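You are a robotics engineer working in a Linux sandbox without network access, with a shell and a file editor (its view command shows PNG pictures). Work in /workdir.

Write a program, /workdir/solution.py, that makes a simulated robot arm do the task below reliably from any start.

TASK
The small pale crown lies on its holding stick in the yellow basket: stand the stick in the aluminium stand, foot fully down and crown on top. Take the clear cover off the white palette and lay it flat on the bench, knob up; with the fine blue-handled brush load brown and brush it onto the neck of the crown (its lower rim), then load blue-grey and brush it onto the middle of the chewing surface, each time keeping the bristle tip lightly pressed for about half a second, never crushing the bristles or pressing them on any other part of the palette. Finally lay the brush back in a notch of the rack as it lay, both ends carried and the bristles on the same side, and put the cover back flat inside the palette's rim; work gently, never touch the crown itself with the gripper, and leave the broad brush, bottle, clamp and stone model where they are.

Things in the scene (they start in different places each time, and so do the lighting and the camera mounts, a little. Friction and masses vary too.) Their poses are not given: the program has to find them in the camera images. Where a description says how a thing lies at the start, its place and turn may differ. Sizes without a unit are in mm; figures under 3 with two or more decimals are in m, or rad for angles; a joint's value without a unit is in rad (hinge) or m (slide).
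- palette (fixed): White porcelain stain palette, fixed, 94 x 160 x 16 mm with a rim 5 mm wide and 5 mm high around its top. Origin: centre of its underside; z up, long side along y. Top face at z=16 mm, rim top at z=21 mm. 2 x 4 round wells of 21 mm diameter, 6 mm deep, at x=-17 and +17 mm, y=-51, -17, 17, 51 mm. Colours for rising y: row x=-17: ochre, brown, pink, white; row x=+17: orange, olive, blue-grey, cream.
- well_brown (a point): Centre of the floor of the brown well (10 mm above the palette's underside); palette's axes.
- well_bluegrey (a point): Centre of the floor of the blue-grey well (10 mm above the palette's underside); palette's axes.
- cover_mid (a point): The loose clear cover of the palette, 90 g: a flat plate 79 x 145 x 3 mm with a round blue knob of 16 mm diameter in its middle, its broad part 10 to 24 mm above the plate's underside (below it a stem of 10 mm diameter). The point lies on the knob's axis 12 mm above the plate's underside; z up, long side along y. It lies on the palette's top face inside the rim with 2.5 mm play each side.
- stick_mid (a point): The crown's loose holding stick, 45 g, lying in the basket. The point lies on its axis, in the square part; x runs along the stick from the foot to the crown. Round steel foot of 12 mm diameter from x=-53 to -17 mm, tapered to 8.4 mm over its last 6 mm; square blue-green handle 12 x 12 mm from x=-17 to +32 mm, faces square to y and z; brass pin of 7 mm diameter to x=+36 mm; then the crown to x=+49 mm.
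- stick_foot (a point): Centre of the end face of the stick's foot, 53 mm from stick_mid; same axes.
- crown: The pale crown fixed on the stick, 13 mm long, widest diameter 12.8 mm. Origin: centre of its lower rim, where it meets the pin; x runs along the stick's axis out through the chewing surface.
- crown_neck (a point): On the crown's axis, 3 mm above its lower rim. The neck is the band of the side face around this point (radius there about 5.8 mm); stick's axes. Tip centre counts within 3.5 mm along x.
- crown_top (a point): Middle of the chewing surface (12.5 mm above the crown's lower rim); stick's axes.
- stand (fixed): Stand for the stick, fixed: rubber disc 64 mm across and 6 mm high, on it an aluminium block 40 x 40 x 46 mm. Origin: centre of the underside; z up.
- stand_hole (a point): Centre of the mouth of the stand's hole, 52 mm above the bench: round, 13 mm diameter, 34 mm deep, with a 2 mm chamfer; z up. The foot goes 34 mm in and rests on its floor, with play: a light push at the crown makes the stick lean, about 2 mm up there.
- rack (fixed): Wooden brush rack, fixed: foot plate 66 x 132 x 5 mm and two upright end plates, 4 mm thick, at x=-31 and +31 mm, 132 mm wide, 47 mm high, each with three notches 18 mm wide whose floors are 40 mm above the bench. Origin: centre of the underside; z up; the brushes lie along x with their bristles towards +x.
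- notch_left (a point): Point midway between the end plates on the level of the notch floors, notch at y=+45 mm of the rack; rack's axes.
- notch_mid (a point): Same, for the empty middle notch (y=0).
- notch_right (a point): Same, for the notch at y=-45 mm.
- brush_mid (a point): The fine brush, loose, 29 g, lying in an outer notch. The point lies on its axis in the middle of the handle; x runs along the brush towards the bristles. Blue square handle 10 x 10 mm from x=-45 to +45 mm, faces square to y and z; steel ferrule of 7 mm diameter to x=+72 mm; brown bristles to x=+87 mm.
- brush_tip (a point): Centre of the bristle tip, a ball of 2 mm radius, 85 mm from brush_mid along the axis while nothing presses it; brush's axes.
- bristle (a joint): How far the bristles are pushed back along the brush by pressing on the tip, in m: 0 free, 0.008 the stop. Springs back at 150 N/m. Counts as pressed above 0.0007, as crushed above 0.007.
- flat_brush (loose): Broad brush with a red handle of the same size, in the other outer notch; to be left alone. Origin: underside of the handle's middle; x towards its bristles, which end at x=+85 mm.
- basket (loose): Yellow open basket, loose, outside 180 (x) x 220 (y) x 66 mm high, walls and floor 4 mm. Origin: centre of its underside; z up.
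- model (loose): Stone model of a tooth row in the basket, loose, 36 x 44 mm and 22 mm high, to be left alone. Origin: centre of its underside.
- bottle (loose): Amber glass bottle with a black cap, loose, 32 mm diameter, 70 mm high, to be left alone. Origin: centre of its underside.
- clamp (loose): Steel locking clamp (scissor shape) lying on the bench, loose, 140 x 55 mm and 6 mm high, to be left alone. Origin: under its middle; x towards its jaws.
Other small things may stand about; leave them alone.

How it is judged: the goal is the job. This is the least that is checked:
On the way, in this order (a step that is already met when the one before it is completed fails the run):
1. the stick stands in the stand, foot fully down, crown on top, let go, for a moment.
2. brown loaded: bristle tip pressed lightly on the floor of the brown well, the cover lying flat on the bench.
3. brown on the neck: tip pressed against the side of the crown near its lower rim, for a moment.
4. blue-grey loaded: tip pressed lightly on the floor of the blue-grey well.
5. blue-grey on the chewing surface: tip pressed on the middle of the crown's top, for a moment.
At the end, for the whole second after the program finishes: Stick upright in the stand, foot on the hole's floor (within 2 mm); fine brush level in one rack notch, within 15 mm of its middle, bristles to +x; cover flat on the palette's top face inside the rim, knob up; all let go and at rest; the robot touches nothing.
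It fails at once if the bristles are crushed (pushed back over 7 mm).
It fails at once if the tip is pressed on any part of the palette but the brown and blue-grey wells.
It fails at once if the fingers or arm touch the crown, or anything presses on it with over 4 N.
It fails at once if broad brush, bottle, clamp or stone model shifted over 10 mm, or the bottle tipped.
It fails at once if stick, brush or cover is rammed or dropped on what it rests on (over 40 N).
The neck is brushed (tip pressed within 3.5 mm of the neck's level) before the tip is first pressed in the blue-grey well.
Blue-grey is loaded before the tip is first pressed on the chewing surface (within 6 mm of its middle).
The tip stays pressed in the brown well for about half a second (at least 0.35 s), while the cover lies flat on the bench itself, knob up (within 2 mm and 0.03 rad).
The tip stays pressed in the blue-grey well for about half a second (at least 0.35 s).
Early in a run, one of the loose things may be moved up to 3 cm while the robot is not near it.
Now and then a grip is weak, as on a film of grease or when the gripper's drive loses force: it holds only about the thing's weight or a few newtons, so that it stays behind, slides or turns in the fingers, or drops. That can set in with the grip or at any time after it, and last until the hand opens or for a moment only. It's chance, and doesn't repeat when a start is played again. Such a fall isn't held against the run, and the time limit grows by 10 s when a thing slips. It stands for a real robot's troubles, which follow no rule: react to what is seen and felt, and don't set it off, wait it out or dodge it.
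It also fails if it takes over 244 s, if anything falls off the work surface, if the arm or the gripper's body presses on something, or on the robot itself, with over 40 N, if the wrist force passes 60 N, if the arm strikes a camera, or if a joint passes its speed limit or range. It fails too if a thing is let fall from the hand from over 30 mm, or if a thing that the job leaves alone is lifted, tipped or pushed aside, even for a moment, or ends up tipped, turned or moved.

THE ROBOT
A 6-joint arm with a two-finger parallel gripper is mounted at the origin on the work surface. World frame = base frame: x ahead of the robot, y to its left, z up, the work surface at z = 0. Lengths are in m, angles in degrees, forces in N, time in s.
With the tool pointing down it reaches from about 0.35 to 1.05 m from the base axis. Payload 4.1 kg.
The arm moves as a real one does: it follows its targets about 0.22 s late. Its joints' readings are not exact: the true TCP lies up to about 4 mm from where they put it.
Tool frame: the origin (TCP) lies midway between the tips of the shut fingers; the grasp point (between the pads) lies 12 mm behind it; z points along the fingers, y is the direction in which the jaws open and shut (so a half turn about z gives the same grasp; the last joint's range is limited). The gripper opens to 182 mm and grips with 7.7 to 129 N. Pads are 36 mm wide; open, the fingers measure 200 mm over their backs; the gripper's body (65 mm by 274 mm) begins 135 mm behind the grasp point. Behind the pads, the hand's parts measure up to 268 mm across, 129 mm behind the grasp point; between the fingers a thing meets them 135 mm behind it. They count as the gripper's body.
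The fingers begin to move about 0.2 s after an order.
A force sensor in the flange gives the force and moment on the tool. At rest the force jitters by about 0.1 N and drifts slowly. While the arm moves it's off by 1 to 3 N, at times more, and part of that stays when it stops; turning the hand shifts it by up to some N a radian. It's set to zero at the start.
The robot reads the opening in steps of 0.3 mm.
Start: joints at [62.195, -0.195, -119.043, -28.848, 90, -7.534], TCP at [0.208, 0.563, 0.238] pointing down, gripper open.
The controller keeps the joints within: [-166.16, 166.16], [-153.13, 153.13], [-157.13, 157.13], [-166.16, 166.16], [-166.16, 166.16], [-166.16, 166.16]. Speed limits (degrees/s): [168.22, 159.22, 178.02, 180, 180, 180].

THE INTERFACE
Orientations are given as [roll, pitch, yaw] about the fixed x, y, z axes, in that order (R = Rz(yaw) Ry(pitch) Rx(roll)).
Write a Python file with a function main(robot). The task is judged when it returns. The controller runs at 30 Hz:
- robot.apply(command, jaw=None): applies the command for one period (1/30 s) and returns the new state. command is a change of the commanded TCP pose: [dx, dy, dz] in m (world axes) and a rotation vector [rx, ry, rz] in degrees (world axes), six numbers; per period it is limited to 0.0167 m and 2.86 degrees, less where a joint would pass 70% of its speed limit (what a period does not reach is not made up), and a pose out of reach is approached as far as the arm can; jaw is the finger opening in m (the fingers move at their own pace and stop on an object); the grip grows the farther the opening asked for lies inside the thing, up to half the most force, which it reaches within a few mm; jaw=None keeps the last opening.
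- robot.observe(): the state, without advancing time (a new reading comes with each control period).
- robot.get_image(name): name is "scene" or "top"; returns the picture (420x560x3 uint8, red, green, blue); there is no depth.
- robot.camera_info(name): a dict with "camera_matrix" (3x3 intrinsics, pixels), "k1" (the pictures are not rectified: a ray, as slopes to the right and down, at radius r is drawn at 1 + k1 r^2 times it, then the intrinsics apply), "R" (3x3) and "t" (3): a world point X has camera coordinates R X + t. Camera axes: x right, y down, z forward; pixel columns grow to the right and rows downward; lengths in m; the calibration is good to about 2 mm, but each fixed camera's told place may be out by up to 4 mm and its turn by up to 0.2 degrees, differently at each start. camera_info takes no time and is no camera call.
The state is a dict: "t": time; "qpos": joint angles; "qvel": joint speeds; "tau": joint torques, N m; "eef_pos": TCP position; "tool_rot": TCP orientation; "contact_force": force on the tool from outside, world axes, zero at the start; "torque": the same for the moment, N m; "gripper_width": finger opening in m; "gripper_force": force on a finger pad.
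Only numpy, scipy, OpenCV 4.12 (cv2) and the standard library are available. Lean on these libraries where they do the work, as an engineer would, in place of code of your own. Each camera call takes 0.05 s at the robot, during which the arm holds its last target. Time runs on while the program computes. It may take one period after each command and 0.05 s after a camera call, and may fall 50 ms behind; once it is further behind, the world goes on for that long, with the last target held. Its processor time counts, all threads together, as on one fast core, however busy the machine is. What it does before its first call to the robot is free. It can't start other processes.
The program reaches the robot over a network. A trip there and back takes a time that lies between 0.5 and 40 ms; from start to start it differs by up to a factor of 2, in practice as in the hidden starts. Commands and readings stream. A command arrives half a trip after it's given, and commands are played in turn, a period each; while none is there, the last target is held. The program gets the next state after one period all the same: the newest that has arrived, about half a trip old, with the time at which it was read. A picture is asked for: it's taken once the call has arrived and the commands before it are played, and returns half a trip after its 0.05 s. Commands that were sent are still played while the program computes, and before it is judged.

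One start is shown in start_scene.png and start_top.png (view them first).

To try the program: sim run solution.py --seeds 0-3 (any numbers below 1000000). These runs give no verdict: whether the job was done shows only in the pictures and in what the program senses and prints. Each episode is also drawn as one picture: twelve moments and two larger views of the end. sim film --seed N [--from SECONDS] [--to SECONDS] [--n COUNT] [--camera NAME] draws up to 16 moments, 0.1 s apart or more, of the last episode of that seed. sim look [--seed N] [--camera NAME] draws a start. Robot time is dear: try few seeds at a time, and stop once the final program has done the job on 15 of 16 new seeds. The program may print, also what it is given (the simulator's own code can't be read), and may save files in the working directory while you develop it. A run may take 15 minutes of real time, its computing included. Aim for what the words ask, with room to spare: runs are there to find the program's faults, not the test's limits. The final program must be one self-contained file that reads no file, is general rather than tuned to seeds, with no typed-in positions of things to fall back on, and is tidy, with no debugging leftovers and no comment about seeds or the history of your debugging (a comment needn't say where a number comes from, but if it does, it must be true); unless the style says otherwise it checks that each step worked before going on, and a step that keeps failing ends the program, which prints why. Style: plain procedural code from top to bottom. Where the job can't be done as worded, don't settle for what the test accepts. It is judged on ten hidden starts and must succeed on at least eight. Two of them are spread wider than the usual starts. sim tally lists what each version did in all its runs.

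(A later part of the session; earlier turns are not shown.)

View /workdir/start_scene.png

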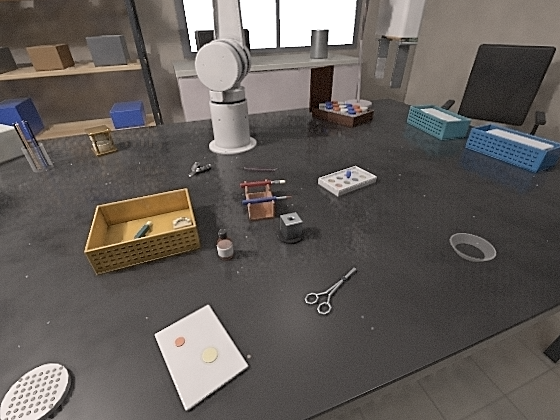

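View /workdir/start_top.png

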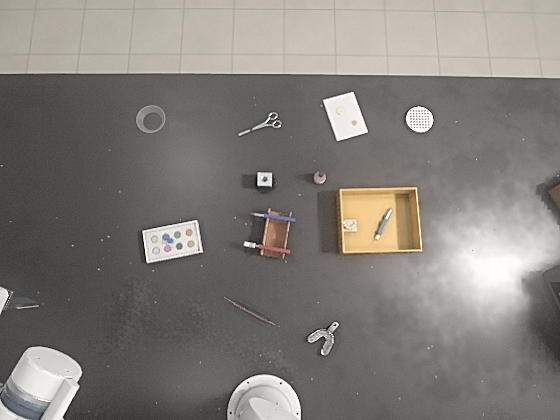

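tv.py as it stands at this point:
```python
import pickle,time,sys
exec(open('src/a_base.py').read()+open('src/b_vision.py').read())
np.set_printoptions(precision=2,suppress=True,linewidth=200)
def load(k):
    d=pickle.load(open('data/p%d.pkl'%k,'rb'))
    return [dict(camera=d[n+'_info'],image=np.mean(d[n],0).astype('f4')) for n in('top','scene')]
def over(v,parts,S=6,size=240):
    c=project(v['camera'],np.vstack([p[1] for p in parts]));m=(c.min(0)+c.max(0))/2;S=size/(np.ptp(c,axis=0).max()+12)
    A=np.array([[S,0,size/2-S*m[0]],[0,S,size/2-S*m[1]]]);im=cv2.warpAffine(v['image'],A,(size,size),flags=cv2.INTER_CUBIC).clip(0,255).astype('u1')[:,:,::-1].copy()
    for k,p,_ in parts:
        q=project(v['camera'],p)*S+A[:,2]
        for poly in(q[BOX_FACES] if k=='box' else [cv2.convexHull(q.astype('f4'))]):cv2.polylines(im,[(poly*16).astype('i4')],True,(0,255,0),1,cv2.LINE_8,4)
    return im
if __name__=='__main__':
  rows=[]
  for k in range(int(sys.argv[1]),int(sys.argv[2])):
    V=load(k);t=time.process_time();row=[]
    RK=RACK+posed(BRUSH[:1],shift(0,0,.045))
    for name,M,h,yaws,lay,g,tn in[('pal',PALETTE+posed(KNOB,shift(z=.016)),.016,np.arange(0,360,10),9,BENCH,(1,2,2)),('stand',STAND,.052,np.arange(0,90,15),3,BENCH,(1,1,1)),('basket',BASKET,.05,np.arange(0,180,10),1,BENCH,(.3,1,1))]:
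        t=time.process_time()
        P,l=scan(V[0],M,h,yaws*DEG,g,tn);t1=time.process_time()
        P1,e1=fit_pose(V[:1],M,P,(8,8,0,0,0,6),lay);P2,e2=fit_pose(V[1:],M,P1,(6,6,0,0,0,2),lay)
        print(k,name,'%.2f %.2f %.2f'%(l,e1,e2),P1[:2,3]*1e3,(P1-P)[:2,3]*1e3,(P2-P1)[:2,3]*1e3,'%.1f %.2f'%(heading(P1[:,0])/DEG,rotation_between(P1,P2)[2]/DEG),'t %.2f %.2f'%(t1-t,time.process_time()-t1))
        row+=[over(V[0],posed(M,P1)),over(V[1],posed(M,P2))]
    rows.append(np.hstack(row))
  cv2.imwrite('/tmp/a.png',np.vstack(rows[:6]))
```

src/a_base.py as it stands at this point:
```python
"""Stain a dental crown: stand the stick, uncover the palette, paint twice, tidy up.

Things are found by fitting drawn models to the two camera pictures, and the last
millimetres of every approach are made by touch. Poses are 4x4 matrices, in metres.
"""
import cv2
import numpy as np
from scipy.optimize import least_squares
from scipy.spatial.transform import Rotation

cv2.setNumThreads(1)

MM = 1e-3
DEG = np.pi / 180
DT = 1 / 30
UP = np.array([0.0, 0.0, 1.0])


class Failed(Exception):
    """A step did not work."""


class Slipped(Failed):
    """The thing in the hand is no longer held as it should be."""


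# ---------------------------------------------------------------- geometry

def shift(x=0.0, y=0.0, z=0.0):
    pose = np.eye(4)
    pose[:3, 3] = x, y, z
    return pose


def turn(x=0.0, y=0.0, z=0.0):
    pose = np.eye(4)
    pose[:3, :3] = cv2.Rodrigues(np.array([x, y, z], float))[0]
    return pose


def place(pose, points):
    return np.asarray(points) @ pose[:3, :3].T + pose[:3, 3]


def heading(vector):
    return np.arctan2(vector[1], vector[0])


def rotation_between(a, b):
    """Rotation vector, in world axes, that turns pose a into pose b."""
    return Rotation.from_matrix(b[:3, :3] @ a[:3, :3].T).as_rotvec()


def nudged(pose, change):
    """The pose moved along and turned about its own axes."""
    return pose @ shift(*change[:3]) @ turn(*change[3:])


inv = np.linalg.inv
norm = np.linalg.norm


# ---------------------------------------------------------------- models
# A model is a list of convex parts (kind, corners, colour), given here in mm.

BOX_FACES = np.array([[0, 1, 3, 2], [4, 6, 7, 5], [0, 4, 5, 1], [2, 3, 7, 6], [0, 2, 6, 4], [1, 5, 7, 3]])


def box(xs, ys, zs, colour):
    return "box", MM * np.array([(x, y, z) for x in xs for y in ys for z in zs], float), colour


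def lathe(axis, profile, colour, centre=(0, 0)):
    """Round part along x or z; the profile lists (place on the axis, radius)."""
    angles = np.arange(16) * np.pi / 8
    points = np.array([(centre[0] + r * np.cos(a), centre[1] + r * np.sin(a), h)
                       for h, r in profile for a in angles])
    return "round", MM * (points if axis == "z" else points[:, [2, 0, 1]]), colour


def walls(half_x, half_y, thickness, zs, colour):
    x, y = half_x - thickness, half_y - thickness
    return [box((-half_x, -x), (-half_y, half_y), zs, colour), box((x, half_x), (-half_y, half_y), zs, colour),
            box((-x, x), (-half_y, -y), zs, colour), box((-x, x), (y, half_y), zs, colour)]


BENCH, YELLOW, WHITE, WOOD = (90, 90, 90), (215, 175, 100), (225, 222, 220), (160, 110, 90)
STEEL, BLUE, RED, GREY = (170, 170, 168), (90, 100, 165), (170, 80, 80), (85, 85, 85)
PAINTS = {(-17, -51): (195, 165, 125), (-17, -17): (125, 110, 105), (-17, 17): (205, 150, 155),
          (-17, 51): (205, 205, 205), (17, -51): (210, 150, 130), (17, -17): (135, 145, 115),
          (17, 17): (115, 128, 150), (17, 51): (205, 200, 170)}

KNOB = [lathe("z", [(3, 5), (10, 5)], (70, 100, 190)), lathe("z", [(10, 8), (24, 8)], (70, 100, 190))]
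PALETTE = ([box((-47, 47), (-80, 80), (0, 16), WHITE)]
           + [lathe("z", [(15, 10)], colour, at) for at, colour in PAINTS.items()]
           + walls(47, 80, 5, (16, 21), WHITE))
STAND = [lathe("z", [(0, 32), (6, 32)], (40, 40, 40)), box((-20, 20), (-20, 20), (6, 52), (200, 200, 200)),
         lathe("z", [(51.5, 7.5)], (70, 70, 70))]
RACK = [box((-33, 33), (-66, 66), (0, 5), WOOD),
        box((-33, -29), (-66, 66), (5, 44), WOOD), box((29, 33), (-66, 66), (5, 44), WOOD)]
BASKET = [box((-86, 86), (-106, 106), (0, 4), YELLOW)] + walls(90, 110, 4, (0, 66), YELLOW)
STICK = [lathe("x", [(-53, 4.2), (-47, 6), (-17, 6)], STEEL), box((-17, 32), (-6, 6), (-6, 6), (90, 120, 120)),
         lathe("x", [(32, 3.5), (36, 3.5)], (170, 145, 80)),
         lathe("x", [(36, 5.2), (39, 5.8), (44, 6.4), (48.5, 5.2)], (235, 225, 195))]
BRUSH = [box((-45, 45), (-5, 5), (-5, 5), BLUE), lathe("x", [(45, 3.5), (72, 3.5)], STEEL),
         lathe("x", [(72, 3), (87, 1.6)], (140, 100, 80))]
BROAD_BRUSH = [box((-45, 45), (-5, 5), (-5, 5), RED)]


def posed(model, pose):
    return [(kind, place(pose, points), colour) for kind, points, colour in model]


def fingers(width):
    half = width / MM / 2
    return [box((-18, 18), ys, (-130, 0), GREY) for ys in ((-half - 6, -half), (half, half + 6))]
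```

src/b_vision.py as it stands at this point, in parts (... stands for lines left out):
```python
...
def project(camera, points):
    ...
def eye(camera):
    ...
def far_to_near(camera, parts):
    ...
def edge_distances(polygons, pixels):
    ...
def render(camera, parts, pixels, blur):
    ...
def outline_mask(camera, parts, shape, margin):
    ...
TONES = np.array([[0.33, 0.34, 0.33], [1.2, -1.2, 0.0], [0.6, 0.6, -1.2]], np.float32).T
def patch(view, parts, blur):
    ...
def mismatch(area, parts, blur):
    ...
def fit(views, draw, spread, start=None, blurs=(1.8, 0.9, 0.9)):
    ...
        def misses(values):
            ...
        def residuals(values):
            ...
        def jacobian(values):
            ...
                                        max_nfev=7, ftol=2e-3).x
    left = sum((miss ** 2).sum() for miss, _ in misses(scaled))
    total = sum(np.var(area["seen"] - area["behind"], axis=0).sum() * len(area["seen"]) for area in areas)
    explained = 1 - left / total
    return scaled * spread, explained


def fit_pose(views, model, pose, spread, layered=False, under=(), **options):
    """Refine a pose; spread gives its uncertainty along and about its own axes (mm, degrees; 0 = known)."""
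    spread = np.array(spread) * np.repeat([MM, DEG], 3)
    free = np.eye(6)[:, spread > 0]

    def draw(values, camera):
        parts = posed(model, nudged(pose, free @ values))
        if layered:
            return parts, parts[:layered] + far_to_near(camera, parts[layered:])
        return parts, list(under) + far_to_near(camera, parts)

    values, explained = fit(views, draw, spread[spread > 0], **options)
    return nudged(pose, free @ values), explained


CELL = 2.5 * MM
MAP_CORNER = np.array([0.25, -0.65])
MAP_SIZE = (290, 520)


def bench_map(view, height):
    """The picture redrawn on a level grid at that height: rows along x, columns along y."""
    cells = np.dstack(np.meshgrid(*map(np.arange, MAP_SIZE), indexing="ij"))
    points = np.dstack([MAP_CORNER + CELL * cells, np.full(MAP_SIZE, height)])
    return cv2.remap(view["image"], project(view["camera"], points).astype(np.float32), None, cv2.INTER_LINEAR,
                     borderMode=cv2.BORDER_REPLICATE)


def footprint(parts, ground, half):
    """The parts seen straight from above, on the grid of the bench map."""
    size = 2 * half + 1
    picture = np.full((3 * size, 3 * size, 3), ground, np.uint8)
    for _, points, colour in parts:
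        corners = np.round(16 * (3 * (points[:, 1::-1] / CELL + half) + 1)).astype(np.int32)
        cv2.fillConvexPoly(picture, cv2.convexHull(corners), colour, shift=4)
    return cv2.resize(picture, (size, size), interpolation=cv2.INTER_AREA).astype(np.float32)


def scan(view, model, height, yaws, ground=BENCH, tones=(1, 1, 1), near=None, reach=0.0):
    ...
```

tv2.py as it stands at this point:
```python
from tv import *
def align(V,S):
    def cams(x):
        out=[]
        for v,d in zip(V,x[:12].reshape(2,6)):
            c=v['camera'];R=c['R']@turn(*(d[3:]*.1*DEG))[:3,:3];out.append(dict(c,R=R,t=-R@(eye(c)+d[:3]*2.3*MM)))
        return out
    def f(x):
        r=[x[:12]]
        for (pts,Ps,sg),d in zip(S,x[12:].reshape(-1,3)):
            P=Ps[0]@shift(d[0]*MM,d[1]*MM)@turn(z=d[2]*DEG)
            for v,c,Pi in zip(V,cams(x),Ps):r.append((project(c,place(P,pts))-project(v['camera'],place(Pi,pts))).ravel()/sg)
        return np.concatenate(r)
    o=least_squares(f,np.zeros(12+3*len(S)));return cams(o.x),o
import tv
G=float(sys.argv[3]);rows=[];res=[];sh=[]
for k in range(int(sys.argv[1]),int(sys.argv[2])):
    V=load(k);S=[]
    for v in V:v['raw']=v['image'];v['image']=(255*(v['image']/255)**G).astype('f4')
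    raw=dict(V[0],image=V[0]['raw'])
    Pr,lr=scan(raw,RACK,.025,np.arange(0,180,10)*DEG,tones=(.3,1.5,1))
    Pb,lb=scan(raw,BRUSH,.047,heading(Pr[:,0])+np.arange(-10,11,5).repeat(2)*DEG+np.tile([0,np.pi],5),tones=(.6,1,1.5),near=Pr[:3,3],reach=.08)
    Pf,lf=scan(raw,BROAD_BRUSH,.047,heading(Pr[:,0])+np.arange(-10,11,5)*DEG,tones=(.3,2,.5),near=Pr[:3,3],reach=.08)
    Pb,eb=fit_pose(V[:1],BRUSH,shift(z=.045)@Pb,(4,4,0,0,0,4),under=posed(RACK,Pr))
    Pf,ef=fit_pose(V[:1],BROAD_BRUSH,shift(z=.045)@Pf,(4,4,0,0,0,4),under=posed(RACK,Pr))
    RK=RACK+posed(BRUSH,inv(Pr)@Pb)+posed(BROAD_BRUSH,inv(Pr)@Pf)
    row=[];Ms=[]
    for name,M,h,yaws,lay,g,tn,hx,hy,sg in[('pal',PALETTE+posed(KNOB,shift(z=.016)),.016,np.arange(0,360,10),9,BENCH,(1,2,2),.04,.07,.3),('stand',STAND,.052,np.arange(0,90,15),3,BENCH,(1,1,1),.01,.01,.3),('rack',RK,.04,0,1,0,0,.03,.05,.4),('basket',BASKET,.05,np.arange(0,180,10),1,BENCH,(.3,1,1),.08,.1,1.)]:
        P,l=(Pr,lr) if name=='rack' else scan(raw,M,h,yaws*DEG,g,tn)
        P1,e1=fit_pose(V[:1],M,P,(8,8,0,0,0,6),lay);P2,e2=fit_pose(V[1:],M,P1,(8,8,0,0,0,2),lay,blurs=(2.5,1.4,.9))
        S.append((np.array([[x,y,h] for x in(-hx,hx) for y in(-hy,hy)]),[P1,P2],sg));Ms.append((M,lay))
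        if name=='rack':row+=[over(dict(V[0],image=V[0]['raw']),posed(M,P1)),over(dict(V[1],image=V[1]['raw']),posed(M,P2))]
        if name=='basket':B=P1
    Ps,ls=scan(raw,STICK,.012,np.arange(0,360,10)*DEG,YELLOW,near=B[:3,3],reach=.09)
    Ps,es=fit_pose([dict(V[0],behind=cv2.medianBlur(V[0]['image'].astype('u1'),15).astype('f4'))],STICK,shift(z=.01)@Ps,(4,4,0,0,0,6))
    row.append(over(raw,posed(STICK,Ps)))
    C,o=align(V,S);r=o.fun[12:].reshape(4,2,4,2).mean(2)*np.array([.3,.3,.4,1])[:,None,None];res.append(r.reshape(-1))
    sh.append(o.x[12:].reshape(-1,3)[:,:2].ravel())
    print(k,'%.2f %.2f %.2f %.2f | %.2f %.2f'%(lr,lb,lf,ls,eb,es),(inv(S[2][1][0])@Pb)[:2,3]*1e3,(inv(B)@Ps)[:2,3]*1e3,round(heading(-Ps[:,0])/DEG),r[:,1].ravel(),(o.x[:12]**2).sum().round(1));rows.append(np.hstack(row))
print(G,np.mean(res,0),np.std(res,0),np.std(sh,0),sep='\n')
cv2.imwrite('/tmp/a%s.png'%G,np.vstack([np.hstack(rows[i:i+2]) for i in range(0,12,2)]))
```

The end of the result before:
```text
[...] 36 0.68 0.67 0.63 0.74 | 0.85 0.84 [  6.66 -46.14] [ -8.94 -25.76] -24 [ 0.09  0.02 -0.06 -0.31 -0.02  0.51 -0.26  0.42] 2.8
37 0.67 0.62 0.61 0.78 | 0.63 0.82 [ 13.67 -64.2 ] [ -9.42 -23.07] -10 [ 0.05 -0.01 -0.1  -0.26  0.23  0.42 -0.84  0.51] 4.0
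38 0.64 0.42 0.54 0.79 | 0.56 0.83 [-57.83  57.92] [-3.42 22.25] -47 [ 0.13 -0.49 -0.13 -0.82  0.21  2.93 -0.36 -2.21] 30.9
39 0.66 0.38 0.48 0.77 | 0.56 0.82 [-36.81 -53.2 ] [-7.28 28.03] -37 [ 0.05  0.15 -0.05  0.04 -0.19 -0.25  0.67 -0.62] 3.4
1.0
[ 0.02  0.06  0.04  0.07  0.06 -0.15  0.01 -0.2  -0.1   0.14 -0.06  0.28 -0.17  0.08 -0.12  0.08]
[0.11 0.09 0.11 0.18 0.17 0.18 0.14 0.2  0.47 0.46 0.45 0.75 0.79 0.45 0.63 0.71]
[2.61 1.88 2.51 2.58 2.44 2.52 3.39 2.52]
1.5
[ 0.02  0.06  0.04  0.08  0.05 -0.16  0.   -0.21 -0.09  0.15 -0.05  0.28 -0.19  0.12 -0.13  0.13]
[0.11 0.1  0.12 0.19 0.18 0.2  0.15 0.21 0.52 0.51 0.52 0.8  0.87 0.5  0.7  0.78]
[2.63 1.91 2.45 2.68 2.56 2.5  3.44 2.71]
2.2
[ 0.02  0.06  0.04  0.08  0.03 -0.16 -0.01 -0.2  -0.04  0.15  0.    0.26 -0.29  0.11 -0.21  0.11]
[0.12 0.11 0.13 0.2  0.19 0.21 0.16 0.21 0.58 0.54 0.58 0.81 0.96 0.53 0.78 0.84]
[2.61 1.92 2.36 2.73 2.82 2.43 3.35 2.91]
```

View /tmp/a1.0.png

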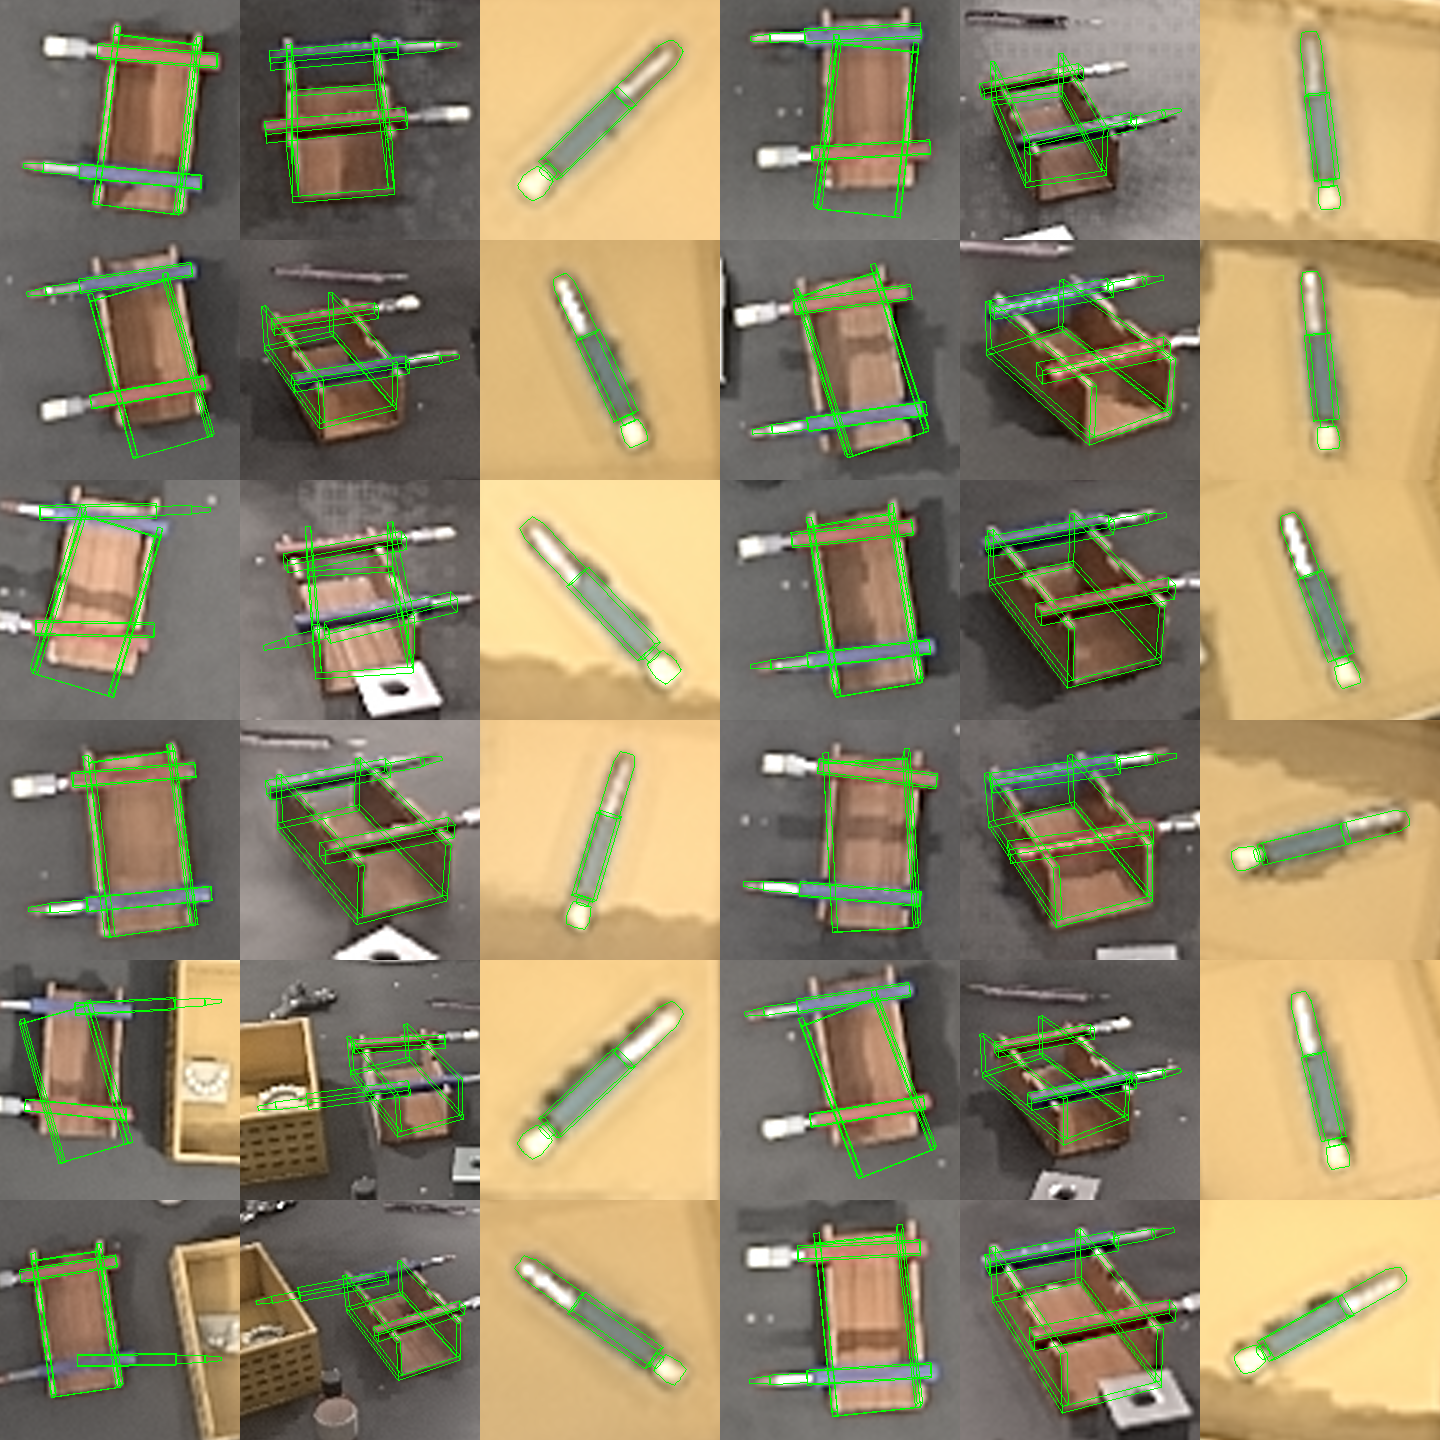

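```bash
cd /workdir; cat > tv3.py <<'E'
from tv import *
out=[]
for k in (0,4,8,12,14,22,23,25,28,30,35,39):
    V=load(k);m=cv2.GaussianBlur(bench_map(V[0],.02),(0,0),.7)[40:270,50:420];r,g,b=cv2.split(m)
    s=m.mean(2)+30
    o=np.dstack([(b-np.maximum(r,g))/s*255/.2,(g-r)/s*255/.12,0*r]).clip(0,255).astype('u1');out.append(o)
cv2.imwrite('/tmp/a.png',np.vstack([np.hstack(out[i:i+4]) for i in(0,4,8)]))
E
python3 tv3.py
```

View /tmp/a.png

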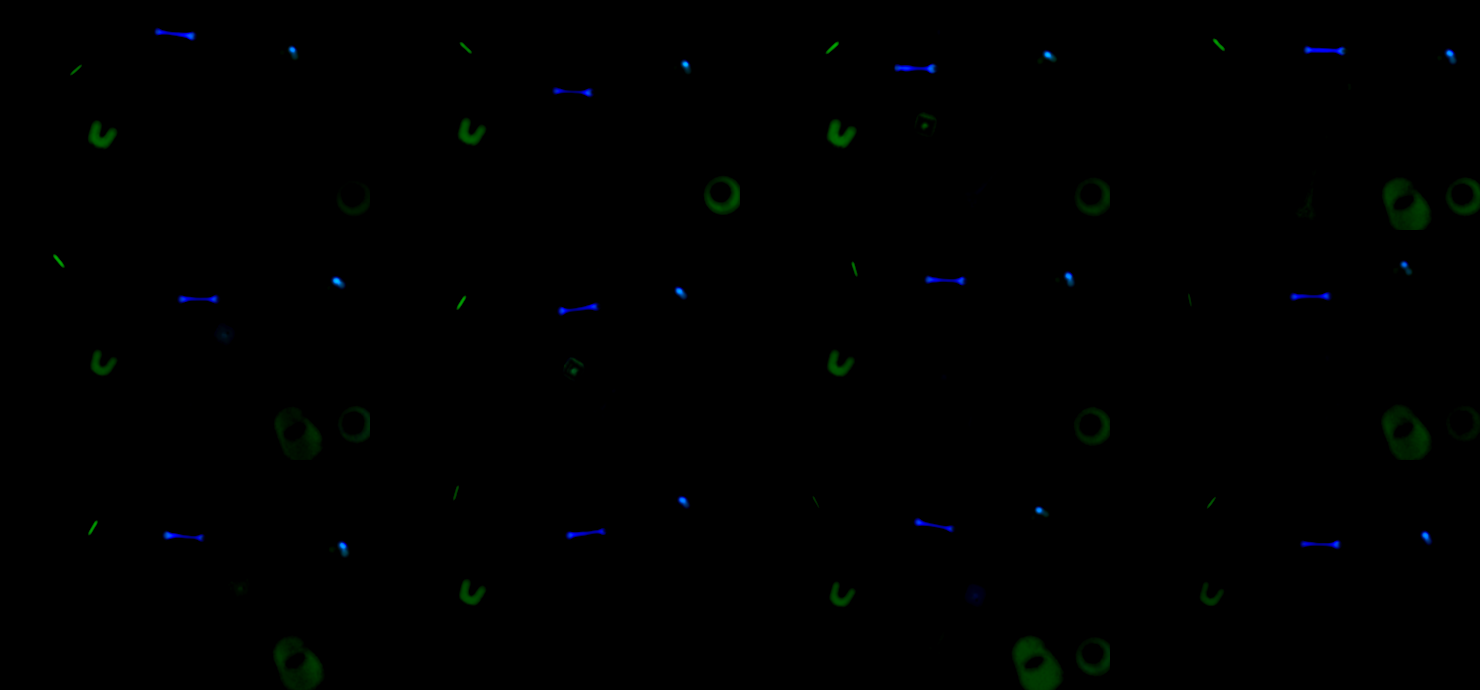

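```bash
cd /workdir; python3 - <<'E'
s=open('src/a_base.py').read()
s=s.replace('import cv2\n','from types import SimpleNamespace\n\nimport cv2\n')
s=s.replace('''class Failed(Exception):''','''arm = SimpleNamespace()      # the robot, its commands and readings, and what it holds
world = SimpleNamespace()    # the cameras and the things found with them


class Failed(Exception):''')
open('src/a_base.py','w').write(s)
s=open('src/b_vision.py').read()
s=s[:s.index('def fit_pose')]+'''def fit_pose(views, model, pose, spread, layers=0, under=(), **options):
    """Refine a pose; spread is its uncertainty along and about its own axes (mm and degrees, 0 if known).

    The model's first `layers` parts are drawn in their given order, on top of the parts in `under`.
    """
    spread = np.array(spread) * np.repeat([MM, DEG], 3)
    free = np.eye(6)[:, spread > 0]

    def draw(values, camera):
        parts = posed(model, nudged(pose, free @ values))
        return parts, list(under) + parts[:layers] + far_to_near(camera, parts[layers:])

    values, explained = fit(views, draw, spread[spread > 0], **options)
    return nudged(pose, free @ values), explained


def best_match(views, drawings):
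    """Index of the drawing (a list of parts) that suits the views best, all judged on the same pixels."""
    costs = np.zeros(len(drawings))
    for area in filter(None, (patch(view, sum(drawings, []), 0.9) for view in views)):
        for i, parts in enumerate(drawings):
            miss, tint = mismatch(area, far_to_near(area["camera"], parts), 0.9)
            costs[i] += (miss ** 2).sum() + 3 * (tint ** 2).sum()
    return int(np.argmin(costs))


def without_thin_things(view):
    """The view, with a background from which rods and knobs are filtered out."""
    return dict(view, behind=cv2.medianBlur(view["image"].astype(np.uint8), 15).astype(np.float32))


'''+s[s.index('CELL = 2.5'):s.index('def footprint')]+'''def footprint(parts, half):
    """The parts on the bare bench seen straight from above, on the grid of the bench map."""
    size = 2 * half + 1
    picture = np.full((3 * size, 3 * size, 3), BENCH, np.uint8)
    for _, points, colour in parts:
        corners = np.round(16 * (3 * (points[:, 1::-1] / CELL + half) + 1)).astype(np.int32)
        cv2.fillConvexPoly(picture, cv2.convexHull(corners), colour, shift=4)
    return cv2.resize(picture, (size, size), interpolation=cv2.INTER_AREA).astype(np.float32)


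def scan(view, name, model, height, yaws, tones):
    """Rough pose on the bench at which the model looks most like the picture."""
    mix = TONES * np.float32(tones)
    picture = bench_map(view, height) @ mix
    half = int(max(norm(points[:, :2], axis=1).max() for _, points, _ in model) / CELL) + 2
    best, pose = 0.55, None
    for yaw in np.radians(yaws):
        parts = posed(model, turn(z=yaw))
        corners = np.vstack([points[:, :2] for _, points, _ in parts]) / CELL + half
        first, last = np.maximum(corners.min(0).astype(int) - 2, 0), corners.max(0).astype(int) + 4
        template = footprint(parts, half)[first[0]:last[0], first[1]:last[1]] @ mix
        _, likeness, _, (column, row) = cv2.minMaxLoc(cv2.matchTemplate(picture, template, cv2.TM_CCOEFF_NORMED))
        if likeness > best:
            best, pose = likeness, shift(*(MAP_CORNER + CELL * (half - first + (row, column)))) @ turn(z=yaw)
    if pose is None:
        raise Failed(f"the {name} is not to be seen")
    return pose


def blueness(picture):
    return np.clip(picture[..., 2] - picture[..., :2].max(-1), 0, 30)


def greenness(picture):
    return np.clip(picture[..., 1] - picture[..., 0], -8, 40)


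def redness(picture):
    return np.clip(picture[..., 0] - 2 * picture[..., 1] + picture[..., 2], 0, 80)


def find_bar(view, tone, length, height, near=None, reach=0.0):
    """Rough pose of the narrow bar of this length that stands out most in this tone."""
    picture = tone(bench_map(view, height))
    half = int(length / 2 / CELL) + 8
    rows, columns = CELL * np.mgrid[-half:half + 1, -half:half + 1]
    allowed = np.ones(MAP_SIZE, bool) if near is None else norm(MAP_POINTS - near[:2], axis=2) < reach
    best, pose = 3.0, None
    for yaw in np.radians(np.arange(0, 180, 7.5)):
        along, across = rows * np.cos(yaw) + columns * np.sin(yaw), columns * np.cos(yaw) - rows * np.sin(yaw)
        strips = [(abs(along) < length / 2) & (abs(across - side) < 3.5 * MM) for side in (0, -13 * MM, 13 * MM)]
        bar, left, right = (cv2.filter2D(picture, -1, strip.astype(np.float32) / strip.sum()) for strip in strips)
        ridge = (bar - np.maximum(left, right)) * allowed
        if ridge.max() > best:
            best = ridge.max()
            pose = shift(*MAP_POINTS.reshape(-1, 2)[ridge.argmax()], height) @ turn(z=yaw)
    if pose is None:
        raise Failed("no handle of that colour is to be seen")
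    return pose


def find_rod(view, model, tone, height, **where):
    """Pose of the stick or a brush, taken to lie level with its axis at this height."""
    handle = next(points for kind, points, _ in model if kind == "box")
    bar = find_bar(view, tone, np.ptp(handle[:, 0]), height, **where)
    views = [without_thin_things(view)]
    poses = [fit_pose(views, model, bar @ turn(z=yaw) @ shift(-handle[:, 0].mean()), (5, 3, 0, 0, 0, 6))[0]
             for yaw in (0, np.pi)]
    return poses[best_match(views, [posed(model, pose) for pose in poses])]


def align_cameras(views, sightings):
    """Correct the cameras, within their tolerances, until both put each thing in the same place.

    A sighting is (points on the thing, its pose as each camera has it, precision in pixels).
    """
    def corrected(values):
        cameras = []
        for view, change in zip(views, values[:12].reshape(2, 6)):
            rotation = view["camera"]["R"] @ turn(*(0.1 * DEG * change[3:]))[:3, :3]
            position = eye(view["camera"]) + 2.3 * MM * change[:3]
            cameras.append(dict(view["camera"], R=rotation, t=-rotation @ position))
        return cameras

    def common_poses(values):
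        return [poses[0] @ shift(x * MM, y * MM) @ turn(z=yaw * DEG)
                for (_, poses, _), (x, y, yaw) in zip(sightings, values[12:].reshape(-1, 3))]

    def residuals(values):
        terms, cameras = [values[:12]], corrected(values)
        for (points, poses, precision), common in zip(sightings, common_poses(values)):
            for view, camera, pose in zip(views, cameras, poses):
                miss = project(camera, place(common, points)) - project(view["camera"], place(pose, points))
                terms.append(miss.ravel() / precision)
        return np.concatenate(terms)

    values = least_squares(residuals, np.zeros(12 + 3 * len(sightings)), loss="soft_l1", f_scale=2).x
    return corrected(values), common_poses(values)


def find_basket(top):
    rough = scan(top, "basket", BASKET, 50 * MM, range(0, 180, 10), (0.3, 1, 1))
    return fit_pose([top], BASKET, rough, (8, 8, 0, 0, 0, 6), 1)[0]


def find_rack(top):
    """The rack's pose, and a model of it with the two brushes as they lie in it."""
    brush = find_rod(top, BRUSH, blueness, 45 * MM)
    broad = find_rod(top, BROAD_BRUSH, redness, 45 * MM, near=brush[:3, 3], reach=0.11)
    rough = shift(*(brush[:2, 3] + broad[:2, 3]) / 2) @ turn(z=heading(brush[:, 0]))
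    loaded = RACK + posed(BRUSH, inv(rough) @ brush) + posed(BROAD_BRUSH, inv(rough) @ broad)
    brushes = posed(loaded[len(RACK):], rough)

    def draw(values, camera):
        parts = posed(RACK, rough @ shift(*values[:2]) @ turn(z=values[2]))
        return parts, parts[:1] + far_to_near(camera, parts[1:]) + brushes

    values, _ = fit([top], draw, (6 * MM, 4 * MM, 3 * DEG))
    rack = rough @ shift(*values[:2]) @ turn(z=values[2])
    return rack, RACK + posed(brushes, inv(rack))


def survey(views):
    """Find the fixed things and the basket, and align the cameras on them."""
    top, scene = views
    covered = PALETTE + posed(KNOB, shift(z=PALETTE_TOP))
    palette = scan(top, "palette", covered, PALETTE_TOP, range(0, 360, 10), (1, 2, 2))
    stand = scan(top, "stand", STAND, HOLE_MOUTH, range(0, 90, 15), (1, 1, 1))
    rack, loaded_rack = find_rack(top)
    sightings = []
    for model, layers, rough, (x, y, z), precision in (
            (covered, 9, palette, (40, 70, 16), 0.3), (STAND, 3, stand, (10, 10, 52), 0.3),
            (loaded_rack, 1, rack, (30, 50, 40), 0.5), (BASKET, 1, find_basket(top), (80, 100, 50), 1.2)):
        from_above, _ = fit_pose([top], model, rough, (5, 5, 0, 0, 0, 6), layers)
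        from_front, _ = fit_pose([scene], model, from_above, (8, 8, 0, 0, 0, 2), layers, blurs=(2.5, 1.4, 0.9))
        points = MM * np.array([(x, y, z), (x, -y, z), (-x, y, z), (-x, -y, z)])
        sightings.append((points, (from_above, from_front), precision))
    world.cameras, (world.palette, world.stand, world.rack, world.basket) = align_cameras(views, sightings)
    for view, camera in zip(views, world.cameras):
        view["camera"] = camera


'''
s=s.replace('''MAP_SIZE = (290, 520)
''','''MAP_SIZE = (290, 520)
MAP_POINTS = MAP_CORNER + CELL * np.dstack(np.indices(MAP_SIZE))
''').replace('''    cells = np.dstack(np.meshgrid(*map(np.arange, MAP_SIZE), indexing="ij"))
    points = np.dstack([MAP_CORNER + CELL * cells, np.full(MAP_SIZE, height)])
''','''    points = np.dstack([MAP_POINTS, np.full(MAP_SIZE, height)])
''')
open('src/b_vision.py','w').write(s)
s=open('src/a_base.py').read()
s=s.replace('''

def posed(''','''
PALETTE_TOP, WELL_FLOOR = 16 * MM, 10 * MM
HOLE_MOUTH, HOLE_FLOOR = 52 * MM, 18 * MM


def posed(''')
open('src/a_base.py','w').write(s)
E
cat > tv2.py <<'E'
from tv import *
rows=[]
for k in range(int(sys.argv[1]),int(sys.argv[2])):
    V=load(k);t=time.process_time();survey(V);t=time.process_time()-t
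    S=find_rod(V[0],STICK,greenness,.01);B=find_rod(V[0],BRUSH,blueness,.045)
    B2,e=fit_pose(V,BRUSH,B,(3,3,3,0,2,3),under=posed(RACK,world.rack))
    K,ek=fit_pose(V,KNOB,world.palette@shift(z=.016),(2,2,2,0,0,0),under=posed(PALETTE,world.palette))
    print(k,'%.1f'%t,'stick',(inv(world.basket)@S)[:2,3]*1e3,round(heading(-S[:,0])/DEG),'brush',(inv(world.rack)@B)[:2,3]*1e3,(inv(world.rack)@B2)[:3,3]*1e3,rotation_between(world.rack,B2)/DEG,'%.2f'%e,'knob',(inv(world.palette)@K)[:3,3]*1e3,round(heading(world.palette[:,0])/DEG))
    rows.append(np.hstack([over(V[0],posed(RACK,world.rack)+posed(BRUSH,B2),size=200),over(V[1],posed(RACK,world.rack)+posed(BRUSH,B2),size=200)]))
cv2.imwrite('/tmp/a%s.png'%sys.argv[1],np.vstack([np.hstack(rows[i:i+4]) for i in range(0,20,4)]))
E
export OMP_NUM_THREADS=1 OPENBLAS_NUM_THREADS=1; python3 tv2.py 0 20 > /tmp/o1 & python3 tv2.py 20 40 >/tmp/o2; wait; cat /tmp/o1 /tmp/o2
```

View /tmp/a0.png

```text
0 3.6 stick [-4.79 16.79] -48 brush [ 3.02 43.99] [ 3.42 44.18 45.67] [ 1.27 -0.17 -0.58] 0.83 knob [ 1.79  0.59 18.28] -17
1 3.6 stick [-17.88  25.38] 2 brush [  1.31 -47.06] [  1.35 -47.01  46.03] [-0.96  0.02  0.09] 0.84 knob [-0.02 -0.36 16.55] 15
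2 3.4 stick [ 8.4  34.45] 17 brush [ -2.09 -43.53] [ -2.08 -43.78  45.06] [ 0.58  0.03 -0.71] 0.83 knob [ 0.28 -0.1  15.81] -14
3 3.4 stick [-12.93  25.51] 5 brush [ 3.36 45.67] [ 3.13 45.87 44.93] [ 0.82  0.15 -0.78] 0.79 knob [-1.46 -0.08 16.07] 3
4 3.5 stick [ 7.57 23.73] 48 brush [ -1.76 -44.12] [ -1.02 -44.78  46.08] [ 0.12 -0.    0.25] 0.86 knob [ 0.7   0.14 17.51] -14
5 3.3 stick [-12.35 -16.49] 17 brush [-3.03 44.12] [-2.82 44.37 46.09] [ 0.85  0.1  -0.23] 0.83 knob [ 0.43 -0.96 17.12] -7
6 3.4 stick [  65.41 -536.09] 45 brush [-3.51 44.09] [-3.04 44.27 45.42] [-0.9  -0.1   0.86] 0.87 knob [ 2.71  0.08 17.08] -4
7 3.5 stick [-5.36 21.92] -70 brush [ 6.1  44.78] [ 6.27 44.96 46.1 ] [0.47 0.01 0.9 ] 0.86 knob [-1.56  1.12 16.51] -9
8 3.5 stick [ 3.76 25.58] -46 brush [  0.61 -47.03] [  1.32 -47.29  45.99] [ 0.83 -0.02  0.14] 0.76 knob [ 1.04 -0.15 16.6 ] 10
9 3.4 stick [-10.31 -26.73] 9 brush [ -3.58 -46.37] [ -3.57 -46.4   45.96] [0.51 0.06 1.52] 0.86 knob [ 0.65 -0.44 16.22] 9
10 3.3 stick [  8.86 -31.66] 55 brush [-2.44 43.4 ] [-1.52 43.68 46.33] [0.31 0.06 1.69] 0.82 knob [ 0.61 -1.12 17.48] -12
11 3.4 stick [ 9.6  27.95] -58 brush [-3.5 43.9] [-2.81 43.77 46.11] [0.57 0.07 0.2 ] 0.83 knob [-0.19  1.67 18.  ] -16
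12 3.4 stick [ -5.2  -20.68] 44 brush [-2.36 46.13] [-0.8  46.28 45.32] [ 0.59 -0.01 -1.07] 0.84 knob [-0.89  0.58 16.12] -11
13 3.5 stick [ -6.18 -30.77] 31 brush [ -2.5 -44.6] [ -2.19 -44.8   46.33] [ 0.5  -0.02  0.18] 0.81 knob [-0.64  0.37 15.84] -8
14 3.4 stick [ 4.59 13.76] 40 brush [ -8.23 -44.69] [ -6.72 -44.98  47.24] [ 0.69  0.   -1.72] 0.83 knob [-0.01  0.78 16.66] 13
15 3.4 stick [ 17.31 -36.02] -49 brush [-3.06 47.1 ] [-2.09 47.   45.41] [0.71 0.12 1.29] 0.79 knob [-0.38 -0.03 16.23] -16
16 3.7 stick [  5.44 -40.71] 33 brush [  1.87 -47.13] [  2.58 -47.29  45.97] [-0.63 -0.12  0.28] 0.82 knob [ 0.47  0.34 16.62] -5
17 3.5 stick [-11.27  25.46] 4 brush [ 5.19 41.87] [ 4.89 42.11 45.7 ] [ 0.72 -0.14 -0.45] 0.74 knob [ 0.13 -1.   15.8 ] -5
18 3.4 stick [-1.67 28.62] -20 brush [ 1.28 44.8 ] [ 2.48 45.08 45.03] [-0.09  0.02  0.82] 0.81 knob [ 2.66 -0.14 18.15] -14
19 3.6 stick [-7.8  25.89] -42 brush [-0.29 44.08] [ 0.01 44.36 46.05] [0.72 0.05 0.06] 0.78 knob [-0.95  1.85 17.04] -15
20 3.5 stick [ -82.35 -224.3 ] 96 brush [ -6.59 -45.77] [ -5.33 -46.15  45.99] [ 0.37  0.05 -1.11] 0.81 knob [ 0.3   0.22 16.45] 1
21 3.6 stick [ 2.65 12.81] 20 brush [  1.43 -43.94] [  1.83 -44.81  46.43] [ 1.15  0.08 -0.86] 0.77 knob [-0.97  0.84 16.77] -14
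22 3.5 stick [  4.91 -21.42] -32 brush [  4.32 -45.93] [  4.61 -46.6   45.62] [0.33 0.04 1.19] 0.80 knob [-0.66  1.15 16.58] 5
23 3.3 stick [ 18.1  -19.48] 17 brush [-6.18 44.93] [-4.8  45.18 45.87] [ 0.52 -0.02 -0.52] 0.85 knob [-0.21  1.59 16.61] -13
24 3.4 stick [-1.7 11.2] -31 brush [ -0.51 -45.34] [ -0.68 -45.25  46.17] [ 0.3   0.01 -0.84] 0.84 knob [-0.25 -0.43 15.36] 0
25 3.4 stick [-5.65 34.9 ] 11 brush [ -2.58 -44.94] [ -2.67 -45.3   46.1 ] [ 0.28  0.01 -0.74] 0.84 knob [-2.56  0.66 15.61] -5
26 3.4 stick [ -7.62 -26.76] -44 brush [ 0.4  45.38] [ 1.28 45.63 45.56] [-0.61  0.07  3.23] 0.83 knob [ 1.23 -0.27 16.41] 8
27 3.5 stick [ -9.02 -28.38] 49 brush [ 0.58 43.74] [ 0.93 44.09 45.81] [ 0.7  -0.04 -0.77] 0.87 knob [ 0.89  1.11 16.83] -6
28 3.5 stick [ 25.81 -19.06] -30 brush [ -6.65 -44.4 ] [ -5.55 -44.87  46.12] [ 0.71 -0.05 -2.22] 0.81 knob [-2.09  0.77 15.45] -16
29 3.4 stick [ -0.35 -25.89] 28 brush [  1.25 -44.3 ] [  1.3  -44.48  46.23] [ 0.01 -0.    1.55] 0.79 knob [-1.5  -0.93 15.52] -8
30 3.4 stick [-1.56 35.29] -17 brush [ -4.08 -44.99] [ -3.4  -44.92  46.43] [0.15 0.02 0.84] 0.85 knob [ 0.1   2.36 16.46] 3
31 3.5 stick [  2.29 -14.74] -16 brush [-4.78 43.97] [-4.56 43.82 45.86] [ 0.57 -0.08 -0.26] 0.80 knob [ 1.42 -0.8  17.77] -1
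32 3.4 stick [ 1.87 26.36] -58 brush [-0.99 43.44] [-0.69 43.73 45.93] [ 0.85  0.01 -0.38] 0.79 knob [ 1.58 -0.19 16.79] -6
33 3.5 stick [-9.36 14.22] -40 brush [ -0.64 -47.18] [ -0.99 -47.24  46.55] [-0.12 -0.01  0.2 ] 0.81 knob [ 1.86 -0.56 15.59] -8
34 3.5 stick [ 6.04 21.92] 5 brush [-0.04 45.5 ] [ 1.56 45.75 46.34] [0.56 0.12 0.31] 0.78 knob [-0.47  2.28 15.98] 5
35 3.4 stick [11.95 19.44] 29 brush [-4.79 44.59] [-3.88 44.29 46.01] [-0.39  0.07 -0.47] 0.83 knob [-0.26 -0.46 16.04] 15
36 3.7 stick [ -7.61 -27.17] -24 brush [  2.96 -45.  ] [  3.23 -45.47  46.02] [ 0.84 -0.07  0.43] 0.89 knob [-0.16  0.58 16.12] -3
37 3.6 stick [ -8.23 -26.34] -10 brush [ -1.77 -47.13] [ -1.62 -47.07  46.72] [ 0.01 -0.   -0.07] 0.78 knob [ 0.29 -0.78 15.85] 7
38 3.6 stick [-3.21 22.51] -47 brush [-6.62 45.06] [-4.75 45.25 46.62] [ 0.3   0.01 -0.2 ] 0.79 knob [ 0.89 -0.15 16.04] 5
39 3.6 stick [-6.72 26.79] -37 brush [ -4.94 -44.24] [ -3.8  -44.36  46.49] [ 0.27 -0.   -1.01] 0.83 knob [-0.45  2.13 15.71] -6
```

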